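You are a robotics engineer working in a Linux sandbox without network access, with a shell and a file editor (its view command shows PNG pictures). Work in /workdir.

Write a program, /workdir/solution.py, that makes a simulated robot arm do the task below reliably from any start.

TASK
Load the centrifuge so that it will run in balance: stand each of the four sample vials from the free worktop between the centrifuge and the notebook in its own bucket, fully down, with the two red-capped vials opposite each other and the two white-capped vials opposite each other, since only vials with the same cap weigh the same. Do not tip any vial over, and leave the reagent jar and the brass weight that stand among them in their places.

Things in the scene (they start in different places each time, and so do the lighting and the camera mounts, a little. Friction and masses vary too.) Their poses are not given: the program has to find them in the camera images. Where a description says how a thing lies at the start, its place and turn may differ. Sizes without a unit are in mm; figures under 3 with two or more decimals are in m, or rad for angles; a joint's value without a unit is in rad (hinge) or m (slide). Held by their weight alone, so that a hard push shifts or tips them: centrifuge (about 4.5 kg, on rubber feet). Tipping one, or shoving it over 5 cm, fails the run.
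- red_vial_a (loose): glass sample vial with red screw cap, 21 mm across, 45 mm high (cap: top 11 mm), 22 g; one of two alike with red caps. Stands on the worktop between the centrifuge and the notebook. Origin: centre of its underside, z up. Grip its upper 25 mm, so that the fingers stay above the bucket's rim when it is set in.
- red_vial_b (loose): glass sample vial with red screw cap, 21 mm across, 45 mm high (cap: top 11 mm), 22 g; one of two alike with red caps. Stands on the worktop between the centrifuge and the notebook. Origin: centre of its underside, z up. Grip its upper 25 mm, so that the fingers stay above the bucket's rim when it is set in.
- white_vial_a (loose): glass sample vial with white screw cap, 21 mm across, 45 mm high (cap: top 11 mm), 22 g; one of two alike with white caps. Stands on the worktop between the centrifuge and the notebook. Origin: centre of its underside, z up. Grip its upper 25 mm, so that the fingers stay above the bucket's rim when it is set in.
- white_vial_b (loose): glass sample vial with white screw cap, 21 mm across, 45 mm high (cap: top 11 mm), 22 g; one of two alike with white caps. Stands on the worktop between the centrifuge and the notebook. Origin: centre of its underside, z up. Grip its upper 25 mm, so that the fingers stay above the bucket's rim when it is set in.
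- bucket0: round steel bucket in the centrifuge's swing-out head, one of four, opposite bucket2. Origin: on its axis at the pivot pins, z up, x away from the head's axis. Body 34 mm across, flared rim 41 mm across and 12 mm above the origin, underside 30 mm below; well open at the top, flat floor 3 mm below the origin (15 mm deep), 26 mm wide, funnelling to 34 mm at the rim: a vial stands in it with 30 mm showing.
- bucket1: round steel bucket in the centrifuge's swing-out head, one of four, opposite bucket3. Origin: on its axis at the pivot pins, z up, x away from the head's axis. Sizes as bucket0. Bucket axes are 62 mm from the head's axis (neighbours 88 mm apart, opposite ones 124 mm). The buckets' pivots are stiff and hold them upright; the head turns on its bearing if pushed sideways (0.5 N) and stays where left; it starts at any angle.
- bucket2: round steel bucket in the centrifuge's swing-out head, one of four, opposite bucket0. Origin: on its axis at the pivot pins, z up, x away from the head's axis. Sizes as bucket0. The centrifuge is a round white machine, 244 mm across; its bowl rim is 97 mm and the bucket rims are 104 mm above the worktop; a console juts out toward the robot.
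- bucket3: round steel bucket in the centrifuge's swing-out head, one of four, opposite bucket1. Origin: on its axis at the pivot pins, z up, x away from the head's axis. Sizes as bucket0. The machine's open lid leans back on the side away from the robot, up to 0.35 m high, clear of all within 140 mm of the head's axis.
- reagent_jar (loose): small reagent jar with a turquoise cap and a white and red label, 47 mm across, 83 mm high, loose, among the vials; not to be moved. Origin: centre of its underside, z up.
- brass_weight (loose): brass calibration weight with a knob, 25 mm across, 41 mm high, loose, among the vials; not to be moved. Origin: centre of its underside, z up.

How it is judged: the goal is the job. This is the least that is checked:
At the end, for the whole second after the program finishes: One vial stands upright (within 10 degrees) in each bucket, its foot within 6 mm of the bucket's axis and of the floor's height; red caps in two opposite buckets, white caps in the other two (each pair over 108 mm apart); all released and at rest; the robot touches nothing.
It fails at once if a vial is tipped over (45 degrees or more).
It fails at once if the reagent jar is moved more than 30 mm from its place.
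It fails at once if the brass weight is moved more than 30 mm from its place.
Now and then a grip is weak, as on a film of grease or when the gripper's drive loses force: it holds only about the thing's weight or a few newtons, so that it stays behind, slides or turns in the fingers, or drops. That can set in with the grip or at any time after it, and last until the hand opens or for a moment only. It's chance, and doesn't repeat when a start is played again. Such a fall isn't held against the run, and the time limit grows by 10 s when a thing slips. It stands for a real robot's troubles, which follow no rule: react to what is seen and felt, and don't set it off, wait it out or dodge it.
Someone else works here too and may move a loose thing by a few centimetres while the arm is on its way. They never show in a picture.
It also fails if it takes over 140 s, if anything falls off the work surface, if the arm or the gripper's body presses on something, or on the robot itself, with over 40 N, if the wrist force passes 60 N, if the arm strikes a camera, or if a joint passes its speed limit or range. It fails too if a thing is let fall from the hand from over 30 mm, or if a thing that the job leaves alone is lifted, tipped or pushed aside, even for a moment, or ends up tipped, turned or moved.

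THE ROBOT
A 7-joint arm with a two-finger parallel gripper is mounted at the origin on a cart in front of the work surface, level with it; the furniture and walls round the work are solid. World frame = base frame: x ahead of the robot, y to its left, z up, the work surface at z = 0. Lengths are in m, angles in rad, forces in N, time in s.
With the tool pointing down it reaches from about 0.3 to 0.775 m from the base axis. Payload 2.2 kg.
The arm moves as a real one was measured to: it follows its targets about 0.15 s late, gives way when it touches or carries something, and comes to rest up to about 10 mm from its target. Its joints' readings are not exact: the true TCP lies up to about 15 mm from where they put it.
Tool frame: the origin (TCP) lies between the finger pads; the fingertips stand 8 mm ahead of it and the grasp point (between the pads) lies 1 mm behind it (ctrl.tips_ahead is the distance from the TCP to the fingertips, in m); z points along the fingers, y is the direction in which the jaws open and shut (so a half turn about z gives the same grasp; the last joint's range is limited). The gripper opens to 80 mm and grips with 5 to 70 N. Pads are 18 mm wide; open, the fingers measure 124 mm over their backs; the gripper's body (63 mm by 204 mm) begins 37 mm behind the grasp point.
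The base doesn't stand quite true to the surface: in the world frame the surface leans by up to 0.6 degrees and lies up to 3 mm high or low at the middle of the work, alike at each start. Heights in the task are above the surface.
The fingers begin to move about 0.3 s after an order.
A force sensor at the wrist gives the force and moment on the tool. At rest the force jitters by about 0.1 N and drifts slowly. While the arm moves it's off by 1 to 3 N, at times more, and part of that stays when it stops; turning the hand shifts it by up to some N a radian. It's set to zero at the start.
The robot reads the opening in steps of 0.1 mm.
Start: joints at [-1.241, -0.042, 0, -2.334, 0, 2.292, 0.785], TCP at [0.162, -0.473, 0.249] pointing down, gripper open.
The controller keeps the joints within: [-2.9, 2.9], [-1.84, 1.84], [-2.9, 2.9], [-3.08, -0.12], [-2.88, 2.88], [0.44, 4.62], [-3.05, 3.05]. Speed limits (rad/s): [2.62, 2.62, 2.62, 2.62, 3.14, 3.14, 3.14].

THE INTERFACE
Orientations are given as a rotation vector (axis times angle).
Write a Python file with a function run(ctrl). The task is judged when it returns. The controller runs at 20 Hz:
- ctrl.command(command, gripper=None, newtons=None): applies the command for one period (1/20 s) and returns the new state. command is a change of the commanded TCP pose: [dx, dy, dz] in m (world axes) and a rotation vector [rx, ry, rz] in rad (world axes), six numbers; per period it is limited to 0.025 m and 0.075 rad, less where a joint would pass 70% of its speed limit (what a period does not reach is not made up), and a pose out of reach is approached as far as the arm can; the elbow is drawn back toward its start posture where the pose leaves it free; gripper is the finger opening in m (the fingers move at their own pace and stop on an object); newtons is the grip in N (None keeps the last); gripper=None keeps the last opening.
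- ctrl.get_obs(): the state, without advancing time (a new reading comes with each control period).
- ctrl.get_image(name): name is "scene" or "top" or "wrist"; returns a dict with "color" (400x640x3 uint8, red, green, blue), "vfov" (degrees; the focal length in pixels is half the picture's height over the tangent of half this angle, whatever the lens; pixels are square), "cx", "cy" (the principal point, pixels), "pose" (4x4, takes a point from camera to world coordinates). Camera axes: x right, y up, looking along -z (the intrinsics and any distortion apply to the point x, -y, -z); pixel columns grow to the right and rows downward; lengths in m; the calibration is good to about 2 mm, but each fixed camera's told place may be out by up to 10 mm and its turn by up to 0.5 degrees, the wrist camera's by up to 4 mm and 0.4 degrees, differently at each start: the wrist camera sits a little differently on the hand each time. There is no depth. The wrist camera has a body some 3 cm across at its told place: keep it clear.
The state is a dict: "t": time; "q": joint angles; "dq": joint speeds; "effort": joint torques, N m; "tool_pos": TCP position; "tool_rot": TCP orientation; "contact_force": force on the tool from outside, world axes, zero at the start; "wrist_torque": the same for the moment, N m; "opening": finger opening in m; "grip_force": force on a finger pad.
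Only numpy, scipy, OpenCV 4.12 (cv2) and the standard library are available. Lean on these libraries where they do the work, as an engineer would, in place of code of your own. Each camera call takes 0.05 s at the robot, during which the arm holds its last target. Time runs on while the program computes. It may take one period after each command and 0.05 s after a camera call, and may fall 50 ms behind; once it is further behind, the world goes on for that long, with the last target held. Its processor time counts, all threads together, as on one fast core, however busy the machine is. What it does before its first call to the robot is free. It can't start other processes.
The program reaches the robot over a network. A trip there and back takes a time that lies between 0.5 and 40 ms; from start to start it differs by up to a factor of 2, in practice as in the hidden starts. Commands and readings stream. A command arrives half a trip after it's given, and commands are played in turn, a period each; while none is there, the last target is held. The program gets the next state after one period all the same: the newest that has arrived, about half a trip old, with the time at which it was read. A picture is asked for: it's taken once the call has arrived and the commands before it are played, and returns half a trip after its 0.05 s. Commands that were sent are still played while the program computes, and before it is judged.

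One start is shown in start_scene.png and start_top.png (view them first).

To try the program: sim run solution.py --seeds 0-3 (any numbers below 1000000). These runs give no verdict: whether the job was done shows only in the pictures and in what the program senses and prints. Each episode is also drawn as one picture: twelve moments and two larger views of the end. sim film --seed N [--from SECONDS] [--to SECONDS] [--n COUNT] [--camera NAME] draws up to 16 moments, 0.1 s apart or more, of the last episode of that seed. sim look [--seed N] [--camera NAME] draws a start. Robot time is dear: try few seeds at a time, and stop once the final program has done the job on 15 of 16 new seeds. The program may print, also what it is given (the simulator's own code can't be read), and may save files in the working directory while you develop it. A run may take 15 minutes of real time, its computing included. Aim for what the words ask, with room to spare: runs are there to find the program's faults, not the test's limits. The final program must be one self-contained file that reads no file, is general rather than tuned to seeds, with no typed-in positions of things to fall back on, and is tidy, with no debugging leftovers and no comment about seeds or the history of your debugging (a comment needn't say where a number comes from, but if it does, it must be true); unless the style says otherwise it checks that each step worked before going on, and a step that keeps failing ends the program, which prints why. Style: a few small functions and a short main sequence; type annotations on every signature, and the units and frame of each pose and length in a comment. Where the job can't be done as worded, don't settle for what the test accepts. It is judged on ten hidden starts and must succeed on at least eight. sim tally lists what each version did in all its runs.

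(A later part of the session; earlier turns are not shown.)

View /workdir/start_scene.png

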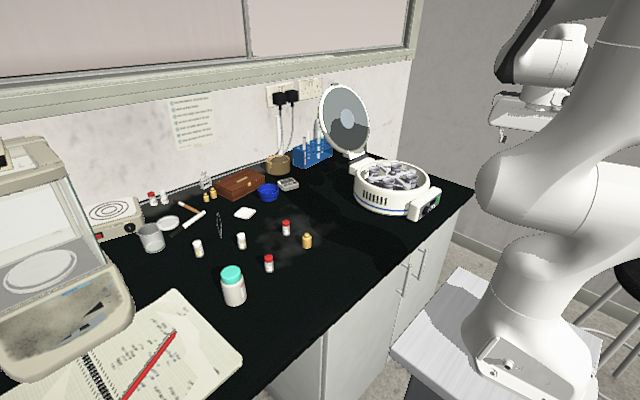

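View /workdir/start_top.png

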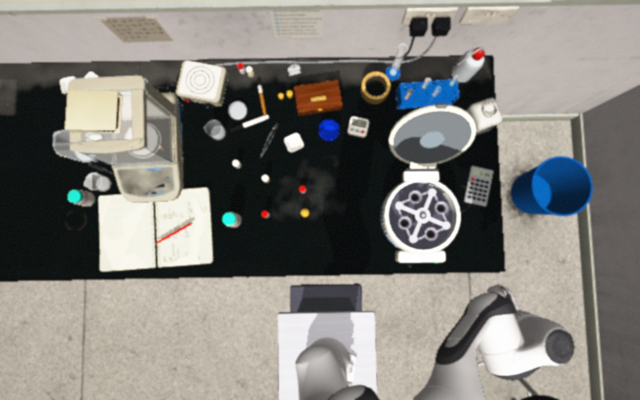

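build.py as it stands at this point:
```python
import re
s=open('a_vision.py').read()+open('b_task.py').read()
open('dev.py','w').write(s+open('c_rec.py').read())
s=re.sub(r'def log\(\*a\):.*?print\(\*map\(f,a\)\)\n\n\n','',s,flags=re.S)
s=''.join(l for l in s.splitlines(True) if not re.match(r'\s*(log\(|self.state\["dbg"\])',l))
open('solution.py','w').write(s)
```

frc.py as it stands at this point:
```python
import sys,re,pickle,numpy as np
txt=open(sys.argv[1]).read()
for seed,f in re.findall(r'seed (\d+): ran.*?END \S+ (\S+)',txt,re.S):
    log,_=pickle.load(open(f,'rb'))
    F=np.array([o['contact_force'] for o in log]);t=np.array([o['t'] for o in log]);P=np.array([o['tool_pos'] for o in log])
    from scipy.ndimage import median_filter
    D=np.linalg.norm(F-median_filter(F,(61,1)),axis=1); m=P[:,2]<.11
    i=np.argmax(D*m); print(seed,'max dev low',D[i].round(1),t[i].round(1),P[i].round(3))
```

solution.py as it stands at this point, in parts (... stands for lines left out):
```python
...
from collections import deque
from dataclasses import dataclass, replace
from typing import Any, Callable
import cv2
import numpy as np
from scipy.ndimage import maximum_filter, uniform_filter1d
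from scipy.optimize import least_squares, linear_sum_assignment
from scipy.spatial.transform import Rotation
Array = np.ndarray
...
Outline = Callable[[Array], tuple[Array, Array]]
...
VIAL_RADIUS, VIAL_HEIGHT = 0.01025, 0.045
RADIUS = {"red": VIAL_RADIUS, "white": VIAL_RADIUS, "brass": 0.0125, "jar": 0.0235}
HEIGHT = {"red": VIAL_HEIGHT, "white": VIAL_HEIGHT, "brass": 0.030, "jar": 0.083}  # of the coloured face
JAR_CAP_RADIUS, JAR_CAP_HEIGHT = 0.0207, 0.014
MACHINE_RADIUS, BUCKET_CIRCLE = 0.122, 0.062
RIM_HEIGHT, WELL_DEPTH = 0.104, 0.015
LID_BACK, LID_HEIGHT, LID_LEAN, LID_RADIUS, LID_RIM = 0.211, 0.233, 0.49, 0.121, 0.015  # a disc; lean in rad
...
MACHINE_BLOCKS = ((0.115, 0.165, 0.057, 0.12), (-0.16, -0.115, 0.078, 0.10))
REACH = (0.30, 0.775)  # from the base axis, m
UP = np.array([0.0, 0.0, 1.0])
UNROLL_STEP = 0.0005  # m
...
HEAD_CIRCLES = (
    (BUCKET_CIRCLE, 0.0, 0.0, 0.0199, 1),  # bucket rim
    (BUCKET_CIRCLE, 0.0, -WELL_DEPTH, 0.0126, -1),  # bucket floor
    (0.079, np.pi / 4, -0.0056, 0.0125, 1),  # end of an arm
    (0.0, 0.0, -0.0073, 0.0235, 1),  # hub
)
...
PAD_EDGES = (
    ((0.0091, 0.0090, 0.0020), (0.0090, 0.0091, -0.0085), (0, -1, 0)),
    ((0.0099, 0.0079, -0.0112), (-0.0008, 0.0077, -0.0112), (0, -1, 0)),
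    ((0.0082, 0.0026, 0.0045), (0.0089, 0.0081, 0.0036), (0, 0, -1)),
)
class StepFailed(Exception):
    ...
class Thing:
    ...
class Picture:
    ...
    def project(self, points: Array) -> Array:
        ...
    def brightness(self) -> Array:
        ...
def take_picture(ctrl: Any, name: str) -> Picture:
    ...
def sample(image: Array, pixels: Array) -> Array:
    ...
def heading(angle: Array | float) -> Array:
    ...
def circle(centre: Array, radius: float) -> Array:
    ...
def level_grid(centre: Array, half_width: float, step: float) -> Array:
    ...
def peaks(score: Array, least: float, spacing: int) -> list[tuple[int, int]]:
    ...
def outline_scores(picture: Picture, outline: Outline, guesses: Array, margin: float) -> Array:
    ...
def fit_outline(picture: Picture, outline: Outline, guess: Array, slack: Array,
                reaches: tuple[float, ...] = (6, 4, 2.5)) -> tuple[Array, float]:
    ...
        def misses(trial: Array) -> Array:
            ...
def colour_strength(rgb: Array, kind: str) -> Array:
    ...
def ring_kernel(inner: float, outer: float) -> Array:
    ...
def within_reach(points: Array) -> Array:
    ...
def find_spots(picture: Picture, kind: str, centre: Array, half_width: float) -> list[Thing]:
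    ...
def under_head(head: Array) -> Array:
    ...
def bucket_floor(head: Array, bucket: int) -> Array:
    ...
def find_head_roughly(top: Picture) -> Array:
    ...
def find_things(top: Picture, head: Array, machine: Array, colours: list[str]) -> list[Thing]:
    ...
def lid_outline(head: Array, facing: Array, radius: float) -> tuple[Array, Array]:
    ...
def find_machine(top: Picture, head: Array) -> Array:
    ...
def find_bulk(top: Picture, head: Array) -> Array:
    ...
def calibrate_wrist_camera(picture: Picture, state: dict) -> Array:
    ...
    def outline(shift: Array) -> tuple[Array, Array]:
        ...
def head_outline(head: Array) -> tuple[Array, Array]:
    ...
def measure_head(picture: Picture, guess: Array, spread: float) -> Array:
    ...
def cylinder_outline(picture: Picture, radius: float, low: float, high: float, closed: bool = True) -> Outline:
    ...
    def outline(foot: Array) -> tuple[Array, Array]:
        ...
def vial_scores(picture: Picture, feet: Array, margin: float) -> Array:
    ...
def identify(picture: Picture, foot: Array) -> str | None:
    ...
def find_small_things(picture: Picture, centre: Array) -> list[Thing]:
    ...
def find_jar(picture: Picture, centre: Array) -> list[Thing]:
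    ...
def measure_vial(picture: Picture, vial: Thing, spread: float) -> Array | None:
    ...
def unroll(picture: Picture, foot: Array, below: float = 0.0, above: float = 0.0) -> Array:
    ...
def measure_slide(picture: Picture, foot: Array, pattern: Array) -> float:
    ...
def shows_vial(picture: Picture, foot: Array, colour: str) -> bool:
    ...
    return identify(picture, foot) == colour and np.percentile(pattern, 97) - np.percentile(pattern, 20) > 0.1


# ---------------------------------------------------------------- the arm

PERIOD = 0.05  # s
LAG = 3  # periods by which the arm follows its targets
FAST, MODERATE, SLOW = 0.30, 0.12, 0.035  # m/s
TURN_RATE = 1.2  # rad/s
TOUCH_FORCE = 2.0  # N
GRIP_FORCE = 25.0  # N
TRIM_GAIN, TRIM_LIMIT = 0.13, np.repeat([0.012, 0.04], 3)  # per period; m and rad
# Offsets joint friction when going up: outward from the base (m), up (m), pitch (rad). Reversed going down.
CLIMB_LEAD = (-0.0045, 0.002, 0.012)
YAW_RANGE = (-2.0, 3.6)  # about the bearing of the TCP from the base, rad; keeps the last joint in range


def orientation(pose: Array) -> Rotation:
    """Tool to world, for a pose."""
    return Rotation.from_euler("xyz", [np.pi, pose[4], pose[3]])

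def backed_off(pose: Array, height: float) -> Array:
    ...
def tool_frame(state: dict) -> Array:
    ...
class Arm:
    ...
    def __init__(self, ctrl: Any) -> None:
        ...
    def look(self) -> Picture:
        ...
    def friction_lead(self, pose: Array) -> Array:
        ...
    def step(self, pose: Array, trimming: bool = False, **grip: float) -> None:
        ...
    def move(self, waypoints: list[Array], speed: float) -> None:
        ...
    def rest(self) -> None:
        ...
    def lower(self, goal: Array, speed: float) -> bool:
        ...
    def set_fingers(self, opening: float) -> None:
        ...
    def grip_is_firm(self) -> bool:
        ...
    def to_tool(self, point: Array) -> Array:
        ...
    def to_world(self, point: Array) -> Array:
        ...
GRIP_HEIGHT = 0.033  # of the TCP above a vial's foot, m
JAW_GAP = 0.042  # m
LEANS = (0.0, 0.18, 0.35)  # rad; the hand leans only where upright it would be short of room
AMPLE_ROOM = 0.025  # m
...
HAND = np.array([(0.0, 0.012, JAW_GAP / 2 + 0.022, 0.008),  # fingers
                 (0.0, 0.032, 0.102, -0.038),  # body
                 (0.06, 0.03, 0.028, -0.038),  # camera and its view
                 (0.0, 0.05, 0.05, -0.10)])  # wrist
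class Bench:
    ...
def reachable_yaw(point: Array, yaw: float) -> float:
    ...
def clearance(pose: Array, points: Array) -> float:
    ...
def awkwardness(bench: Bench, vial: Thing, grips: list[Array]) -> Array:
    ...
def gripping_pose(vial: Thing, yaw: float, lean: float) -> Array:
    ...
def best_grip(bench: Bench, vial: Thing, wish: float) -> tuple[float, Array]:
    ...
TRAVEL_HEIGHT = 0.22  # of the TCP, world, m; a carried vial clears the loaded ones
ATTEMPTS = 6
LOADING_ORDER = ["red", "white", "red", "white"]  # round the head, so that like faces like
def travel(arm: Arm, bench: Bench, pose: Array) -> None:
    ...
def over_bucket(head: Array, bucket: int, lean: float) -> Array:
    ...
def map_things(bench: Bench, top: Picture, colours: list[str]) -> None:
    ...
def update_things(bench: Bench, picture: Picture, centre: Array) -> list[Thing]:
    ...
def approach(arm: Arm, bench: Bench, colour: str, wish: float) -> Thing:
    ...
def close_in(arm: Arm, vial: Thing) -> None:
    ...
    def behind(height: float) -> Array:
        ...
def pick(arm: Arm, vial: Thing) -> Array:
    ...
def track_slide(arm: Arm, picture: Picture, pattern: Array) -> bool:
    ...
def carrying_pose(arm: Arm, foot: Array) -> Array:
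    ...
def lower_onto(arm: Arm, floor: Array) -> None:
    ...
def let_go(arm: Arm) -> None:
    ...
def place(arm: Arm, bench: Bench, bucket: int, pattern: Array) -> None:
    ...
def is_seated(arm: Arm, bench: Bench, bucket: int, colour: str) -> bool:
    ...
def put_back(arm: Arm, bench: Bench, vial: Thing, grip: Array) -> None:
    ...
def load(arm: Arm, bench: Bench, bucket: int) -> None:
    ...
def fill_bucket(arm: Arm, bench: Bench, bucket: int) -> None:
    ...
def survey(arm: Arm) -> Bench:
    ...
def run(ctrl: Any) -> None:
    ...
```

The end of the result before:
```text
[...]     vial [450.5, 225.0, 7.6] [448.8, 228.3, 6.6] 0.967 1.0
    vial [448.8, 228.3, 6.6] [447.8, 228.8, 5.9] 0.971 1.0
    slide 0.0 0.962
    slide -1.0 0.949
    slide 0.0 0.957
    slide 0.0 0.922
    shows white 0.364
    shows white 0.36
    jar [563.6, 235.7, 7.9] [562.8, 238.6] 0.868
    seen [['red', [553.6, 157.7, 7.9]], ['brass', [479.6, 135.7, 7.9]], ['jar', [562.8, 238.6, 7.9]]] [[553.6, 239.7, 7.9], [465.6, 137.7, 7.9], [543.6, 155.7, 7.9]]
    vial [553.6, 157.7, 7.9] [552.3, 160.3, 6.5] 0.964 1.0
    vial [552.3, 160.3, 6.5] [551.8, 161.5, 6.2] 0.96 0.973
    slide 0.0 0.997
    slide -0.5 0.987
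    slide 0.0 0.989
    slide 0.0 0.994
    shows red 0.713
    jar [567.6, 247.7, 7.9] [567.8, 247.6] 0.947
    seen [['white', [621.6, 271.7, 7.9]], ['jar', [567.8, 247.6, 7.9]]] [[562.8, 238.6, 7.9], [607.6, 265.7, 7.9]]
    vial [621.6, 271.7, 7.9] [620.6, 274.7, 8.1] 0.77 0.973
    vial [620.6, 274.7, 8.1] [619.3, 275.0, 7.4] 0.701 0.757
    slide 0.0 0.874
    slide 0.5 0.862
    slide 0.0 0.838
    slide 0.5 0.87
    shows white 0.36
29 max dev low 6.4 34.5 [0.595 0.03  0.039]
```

```bash
cd /workdir; python3 - <<'E'
import re,pickle,numpy as np
lim=np.array([2.62]*4+[3.14]*3)
for f in dict.fromkeys(re.findall(r'END \S+ (\S+)',open('o3.txt').read()+open('o2.txt').read()+open('o1.txt').read())):
    log,_=pickle.load(open(f,'rb')); D=np.abs([o['dq'] for o in log])/lim; Q=np.array([o['q'] for o in log])
    i,j=np.unravel_index(D.argmax(),D.shape); print(D.max(0).round(2),log[i]['t'].__round__(1),log[i]['tool_pos'].round(2),'q7',Q[:,6].min().round(2),Q[:,6].max().round(2),'q4',Q[:,3].min().round(2),'trim',(np.abs([o['dbg'][10:16] for o in log]).max(0)*1e3).round(0))
E
```

```text
[0.18 0.32 0.16 0.48 0.24 0.24 0.68] 106.5 [ 0.42 -0.3   0.22] q7 -2.18 2.59 q4 -2.73 trim [ 4.  2.  0. 21. 22. 19.]
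[0.17 0.28 0.12 0.26 0.06 0.24 0.54] 14.2 [ 0.57 -0.07  0.22] q7 -2.79 2.86 q4 -2.52 trim [ 4.  4.  0. 18. 21. 22.]
[0.17 0.32 0.19 0.46 0.16 0.26 0.63] 63.9 [ 0.42 -0.21  0.22] q7 -2.84 2.88 q4 -2.69 trim [ 4.  6.  0. 22. 20. 19.]
[0.16 0.33 0.15 0.38 0.12 0.29 0.57] 5.2 [0.46 0.11 0.22] q7 -2.3 2.89 q4 -2.61 trim [ 3.  3.  0. 17. 18. 15.]
[0.16 0.31 0.16 0.35 0.11 0.27 0.52] 4.9 [0.43 0.05 0.22] q7 -2.39 2.6 q4 -2.56 trim [ 3.  3.  0. 15. 19. 23.]
[0.18 0.32 0.14 0.29 0.07 0.28 0.43] 25.1 [0.46 0.07 0.22] q7 -2.83 2.23 q4 -2.57 trim [ 3.  2.  0. 18. 17. 22.]
[0.17 0.3  0.14 0.32 0.06 0.26 0.56] 67.7 [ 0.51 -0.08  0.22] q7 -2.76 2.85 q4 -2.49 trim [ 4.  4.  0. 19. 21. 20.]
[0.16 0.31 0.14 0.41 0.11 0.27 0.59] 4.5 [0.43 0.13 0.22] q7 -2.13 2.89 q4 -2.58 trim [ 3.  3.  0. 15. 18. 18.]
[0.14 0.32 0.11 0.3  0.05 0.28 0.46] 5.1 [ 0.48 -0.09  0.22] q7 0.35 2.84 q4 -2.51 trim [ 3.  4.  0. 17. 22. 17.]
[0.16 0.34 0.13 0.37 0.12 0.29 0.54] 70.2 [ 0.5  -0.08  0.22] q7 -2.3 2.77 q4 -2.59 trim [ 3.  3.  0. 16. 18. 20.]
[0.19 0.29 0.12 0.32 0.06 0.25 0.56] 46.5 [ 0.51 -0.02  0.22] q7 -2.59 2.87 q4 -2.39 trim [ 3.  4.  0. 16. 17. 20.]
[0.19 0.33 0.13 0.3  0.08 0.28 0.48] 5.0 [0.53 0.01 0.22] q7 -2.87 2.87 q4 -2.64 trim [ 4.  3.  0. 16. 18. 19.]
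[0.2  0.35 0.15 0.26 0.08 0.3  0.34] 13.8 [0.38 0.22 0.14] q7 -1.82 2.77 q4 -2.72 trim [ 3.  2.  0. 15. 11. 19.]
[0.19 0.32 0.22 0.35 0.12 0.28 0.43] 24.1 [ 0.57 -0.    0.22] q7 -2.68 2.58 q4 -2.9 trim [ 4.  2.  0. 19. 18. 16.]
[0.18 0.34 0.12 0.39 0.08 0.29 0.55] 4.6 [0.5  0.05 0.22] q7 -2.4 2.77 q4 -2.6 trim [ 3.  4.  0. 15. 18. 19.]
[0.2  0.33 0.19 0.44 0.16 0.28 0.5 ] 4.5 [0.39 0.03 0.22] q7 -2.8 2.97 q4 -2.76 trim [ 4.  4.  0. 18. 20. 15.]
```

```bash
cd /workdir; sed -i 's/^FAST, MODERATE, SLOW = 0.30/FAST, MODERATE, SLOW = 0.28/; s/^TURN_RATE = 1.2 /TURN_RATE = 1.1 /; s/^YAW_RANGE = (-2.0, 3.6)/YAW_RANGE = (-1.9, 3.55)/' b_task.py; python3 build.py; sim run solution.py --seeds 100-107 > f1.txt; sed 's/(forces smoothed[^)]*)//' f1.txt | grep -v printed
cat > ends.py <<'E'
import re,sys,cv2,numpy as np
out=[]
for s,p in re.findall(r'seed (\d+) drawn, picture: (\S+)',open(sys.argv[1]).read()):
    a=cv2.resize(cv2.imread(p)[675:],None,fx=.8,fy=.8,interpolation=cv2.INTER_AREA);a=cv2.convertScaleAbs(a,alpha=1.4);cv2.putText(a,s,(200,20),0,.7,(0,255,0),2);out.append(a)
cv2.imwrite('v0.png',np.vstack([np.hstack(out[i:i+2]) for i in range(0,len(out),2)]))
E
python3 ends.py f1.txt
```

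View /workdir/v0.png

```text
seed 100: ran (73.9 s, 1.83 s of it while the program computed)
  peaks : {'wrist_N': 6.14, 'joint_speed': 0.46}
    All four vials are seated.
seed 101: ran (85.92 s, 2.62 s of it while the program computed)
  peaks : {'wrist_N': 5.42, 'joint_speed': 0.5}
    bucket 2, at 51 s: the grip is weak
    All four vials are seated.
seed 102: ran (90.97 s, 1.69 s of it while the program computed)
  peaks : {'wrist_N': 5.34, 'joint_speed': 0.52}; upsets: ['red_vial_a was moved 26 mm at 5.4 s']
    bucket 0, at 14 s: the grip is weak
    All four vials are seated.
seed 103: ran (75.04 s, 0.96 s of it while the program computed)
  peaks : {'wrist_N': 4.94, 'joint_speed': 0.5}; upsets: ['red_vial_a was moved 18 mm at 7.0 s']
    All four vials are seated.
seed 104: ran (74.67 s, 0.63 s of it while the program computed)
  peaks : {'wrist_N': 5.42, 'joint_speed': 0.34}
    All four vials are seated.
seed 105: ran (91.12 s, 1.27 s of it while the program computed)
  peaks : {'wrist_N': 6.36, 'joint_speed': 0.52}; upsets: ['red_vial_a was moved 29 mm at 5.3 s']
    bucket 0, at 14 s: the grip is weak
    bucket 0, at 23 s: the grip is weak
    All four vials are seated.
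seed 106: ran (75.17 s, 0.84 s of it while the program computed)
  peaks : {'wrist_N': 6.13, 'joint_speed': 0.41}
    All four vials are seated.
seed 107: ran (78.53 s, 0.95 s of it while the program computed)
  peaks : {'wrist_N': 4.84, 'joint_speed': 0.47}
    All four vials are seated.
seed 100 drawn, picture: /workdir/pics/film_54_100.png
seed 101 drawn, picture: /workdir/pics/film_54_101.png
seed 102 drawn, picture: /workdir/pics/film_54_102.png
seed 103 drawn, picture: /workdir/pics/film_54_103.png
seed 104 drawn, picture: /workdir/pics/film_54_104.png
seed 105 drawn, picture: /workdir/pics/film_54_105.png
seed 106 drawn, picture: /workdir/pics/film_54_106.png
seed 107 drawn, picture: /workdir/pics/film_54_107.png
8 run
```

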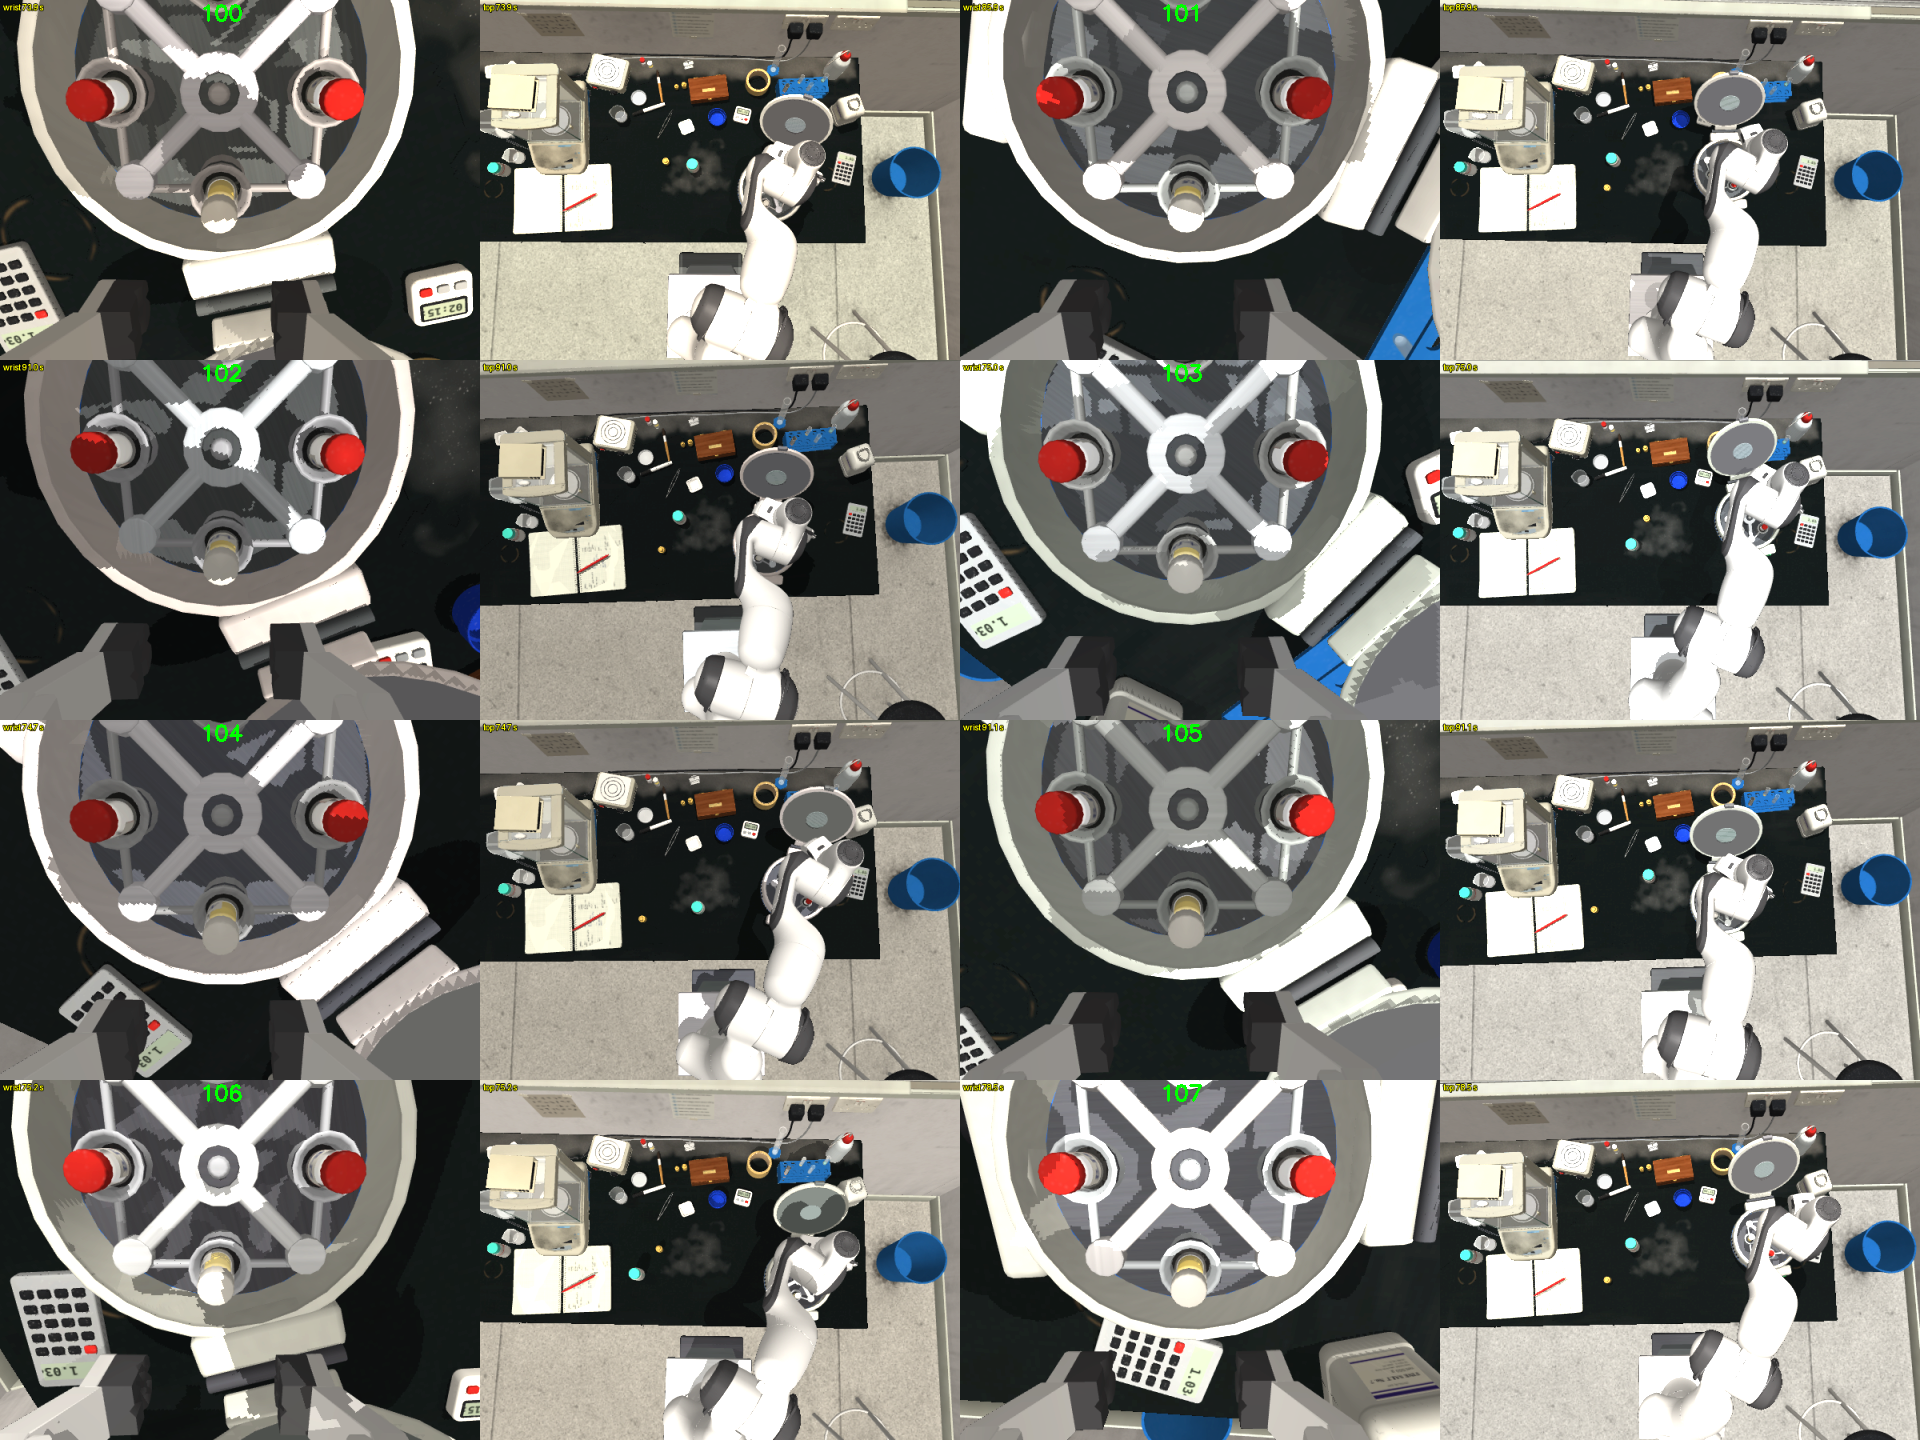

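```bash
cd /workdir; sim run solution.py --seeds 108-115 > f2.txt; sed 's/(forces smoothed[^)]*)//' f2.txt | grep -v "printed\|drawn"; python3 ends.py f2.txt
```

View /workdir/v0.png

```text
seed 108: ran (74.06 s, 0.88 s of it while the program computed)
  peaks : {'wrist_N': 5.03, 'joint_speed': 0.51}; upsets: ['red_vial_a was moved 27 mm at 5.2 s']
    All four vials are seated.
seed 109: ran (75.03 s, 1.41 s of it while the program computed)
  peaks : {'wrist_N': 5.55, 'joint_speed': 0.53}
    All four vials are seated.
seed 110: stopped at 150.01 s: out of time (150.01 s, 1.02 s of it while the program computed)
  peaks : {'wrist_N': 6.48, 'joint_speed': 0.48}
    bucket 0, at 14 s: the grip is weak
    bucket 3, at 94 s: the vial stopped 13 mm above the bucket's floor
    bucket 3, at 115 s: the vial stopped 13 mm above the bucket's floor
    bucket 3, at 135 s: the vial stopped 13 mm above the bucket's floor
seed 111: ran (78.08 s, 0.68 s of it while the program computed)
  peaks : {'wrist_N': 4.95, 'joint_speed': 0.51}
    All four vials are seated.
seed 112: ran (82.51 s, 1.82 s of it while the program computed)
  peaks : {'wrist_N': 6.7, 'joint_speed': 0.41}
    All four vials are seated.
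seed 113: ran (87.79 s, 1.87 s of it while the program computed)
  peaks : {'wrist_N': 4.93, 'joint_speed': 0.46}
    bucket 2, at 49 s: the grip is weak
    All four vials are seated.
seed 114: ran (72.88 s, 1.95 s of it while the program computed)
  peaks : {'wrist_N': 6.12, 'joint_speed': 0.45}
    All four vials are seated.
seed 115: ran (82.33 s, 1.43 s of it while the program computed)
  peaks : {'wrist_N': 5.39, 'joint_speed': 0.5}
    All four vials are seated.
8 run
```

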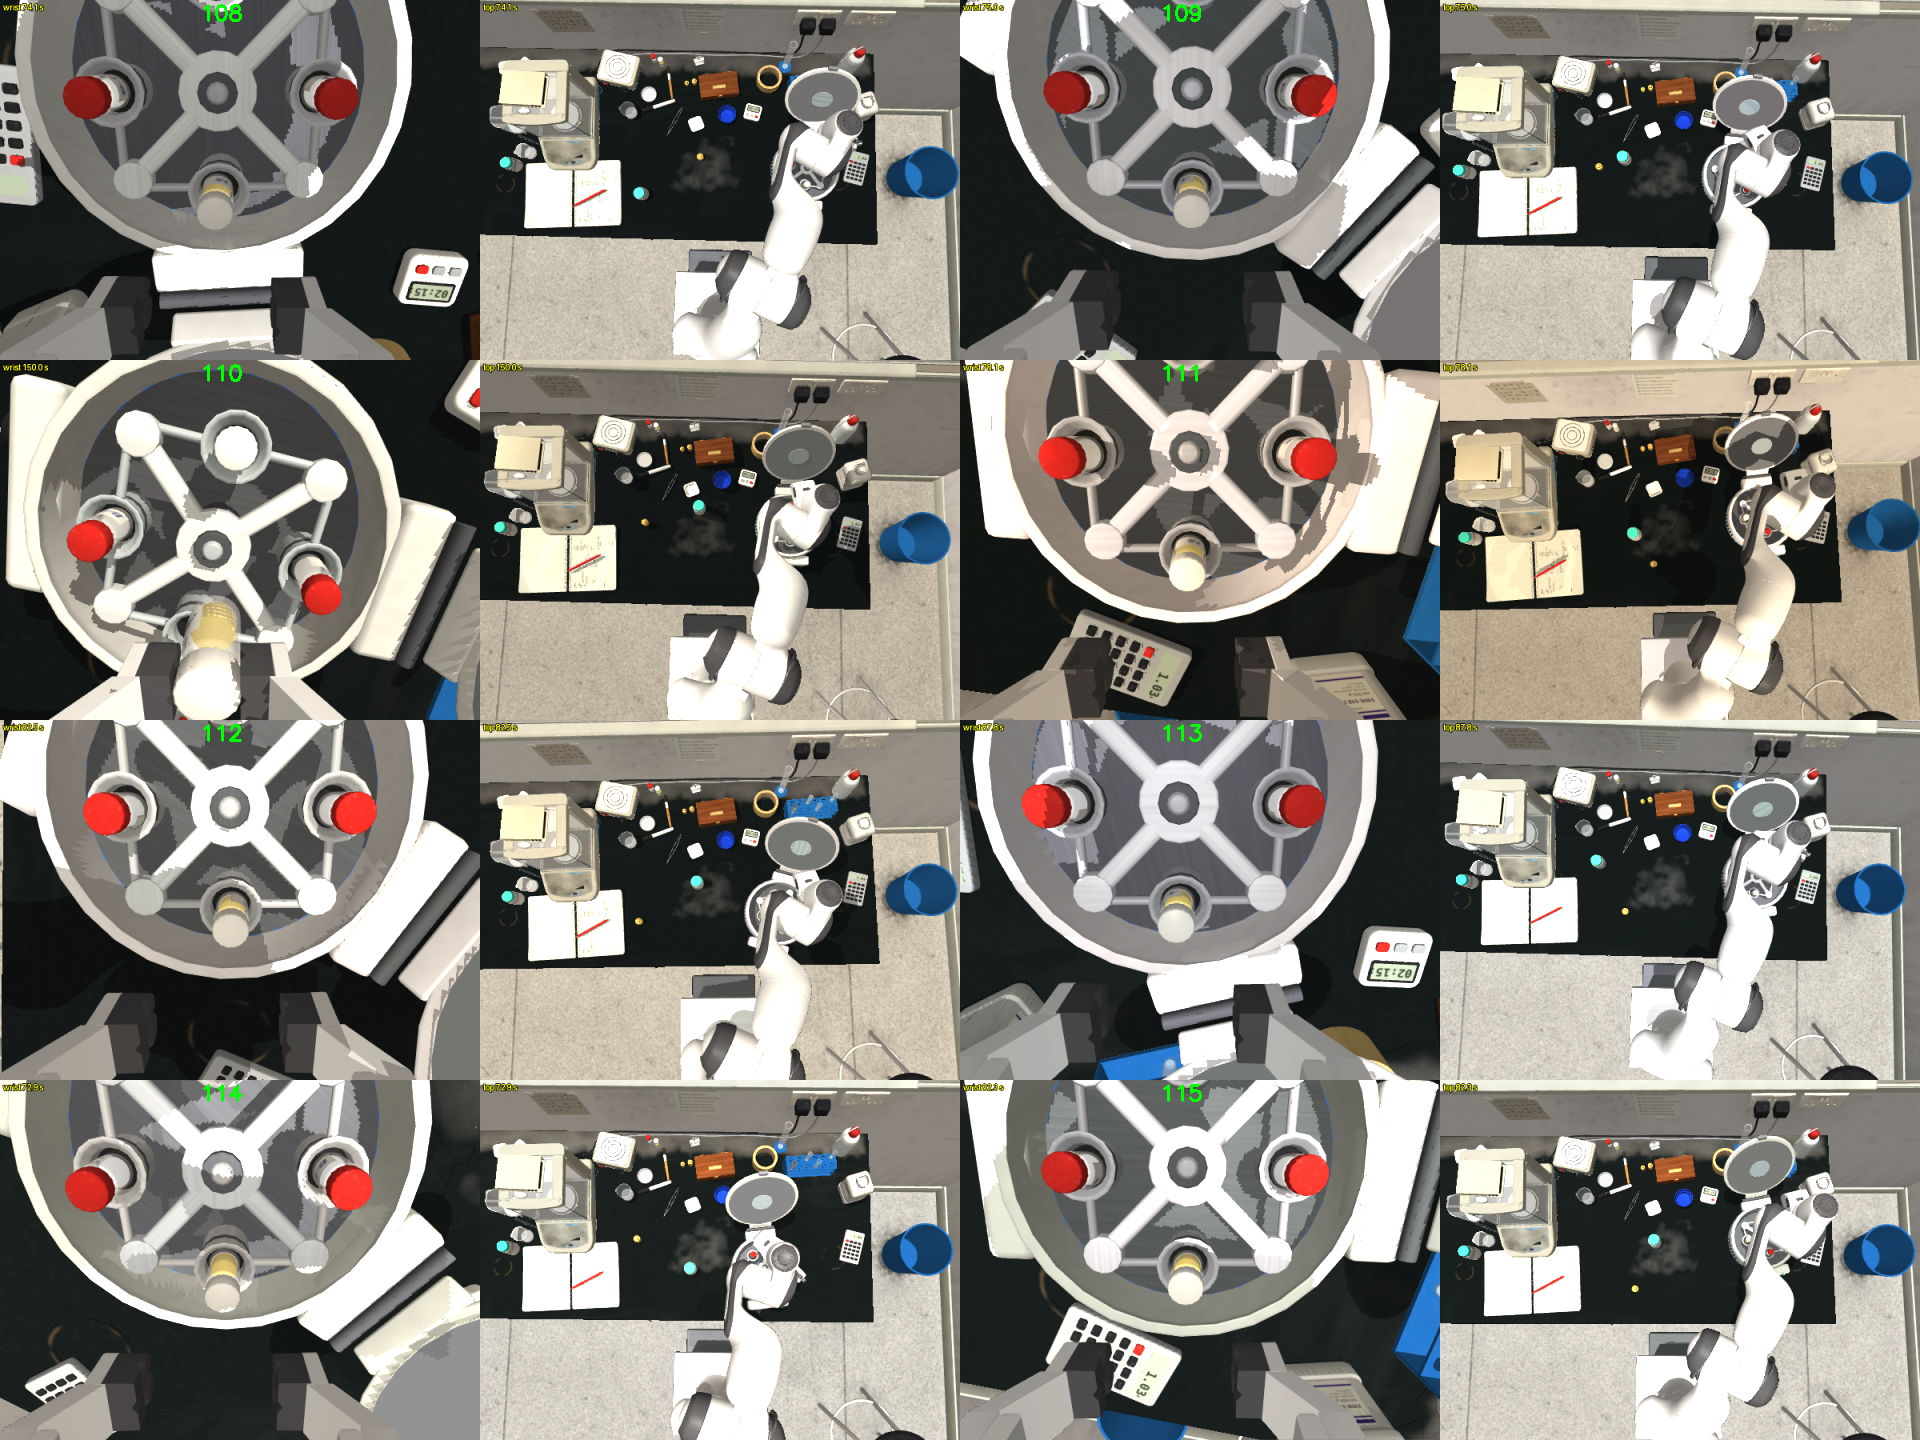

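```bash
cd /workdir; sim film --seed 110 --from 80 --to 88.5 --n 12 --camera wrist; sim tally | tail -8; python3 -c "import ast;t=ast.parse(open('solution.py').read());print([f.name for f in ast.walk(t) if isinstance(f,ast.FunctionDef) and (f.returns is None or any(a.annotation is None and a.arg!='self' for a in f.args.args))])"
```

```text
picture: /workdir/pics/part_2_110.png
version 4, dev.py: 1 runs, on seeds 0; peak wrist force 6 N, highest fall 0 mm, largest shift of a thing to be left alone 0 mm
version 5, dev.py: 2 runs, on seeds 5-6; peak wrist force 9 N, highest fall 4 mm, largest shift of a thing to be left alone 0 mm
version 6, dev.py: 2 runs, on seeds 5-6; peak wrist force 6 N, highest fall 3 mm, largest shift of a thing to be left alone 0 mm
version 7, dev.py: 1 runs, on seeds 13; peak wrist force 5 N, highest fall 0 mm, largest shift of a thing to be left alone 0 mm
version 8, dev.py: 8 runs, on seeds 20-27; peak wrist force 12 N, highest fall 0 mm, largest shift of a thing to be left alone 0 mm
version 9, dev.py: 8 runs, on seeds 28-35; peak wrist force 8 N, highest fall 0 mm, largest shift of a thing to be left alone 0 mm
version 10, inj.py: 1 runs, on seeds 29; peak wrist force 6 N, highest fall 0 mm, largest shift of a thing to be left alone 0 mm
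version 11, solution.py as it stands: 16 runs, on seeds 100-115; peak wrist force 7 N, highest fall 0 mm, largest shift of a thing to be left alone 0 mm
[]
```

View /workdir/pics/part_2_110.png

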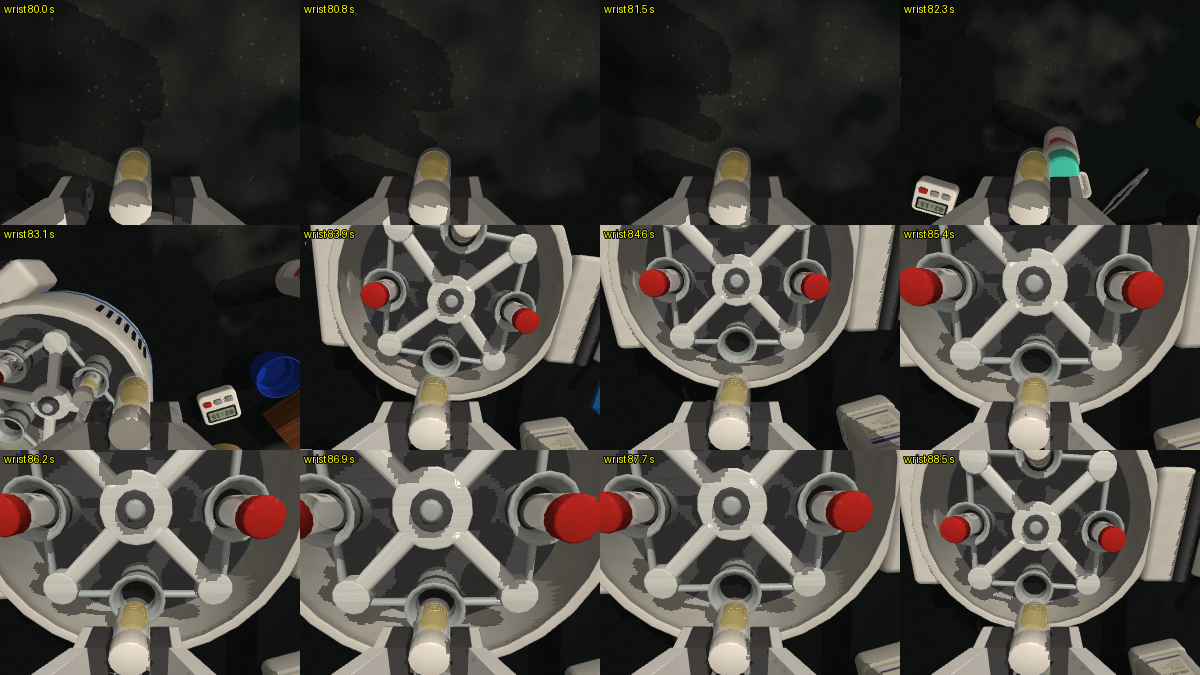

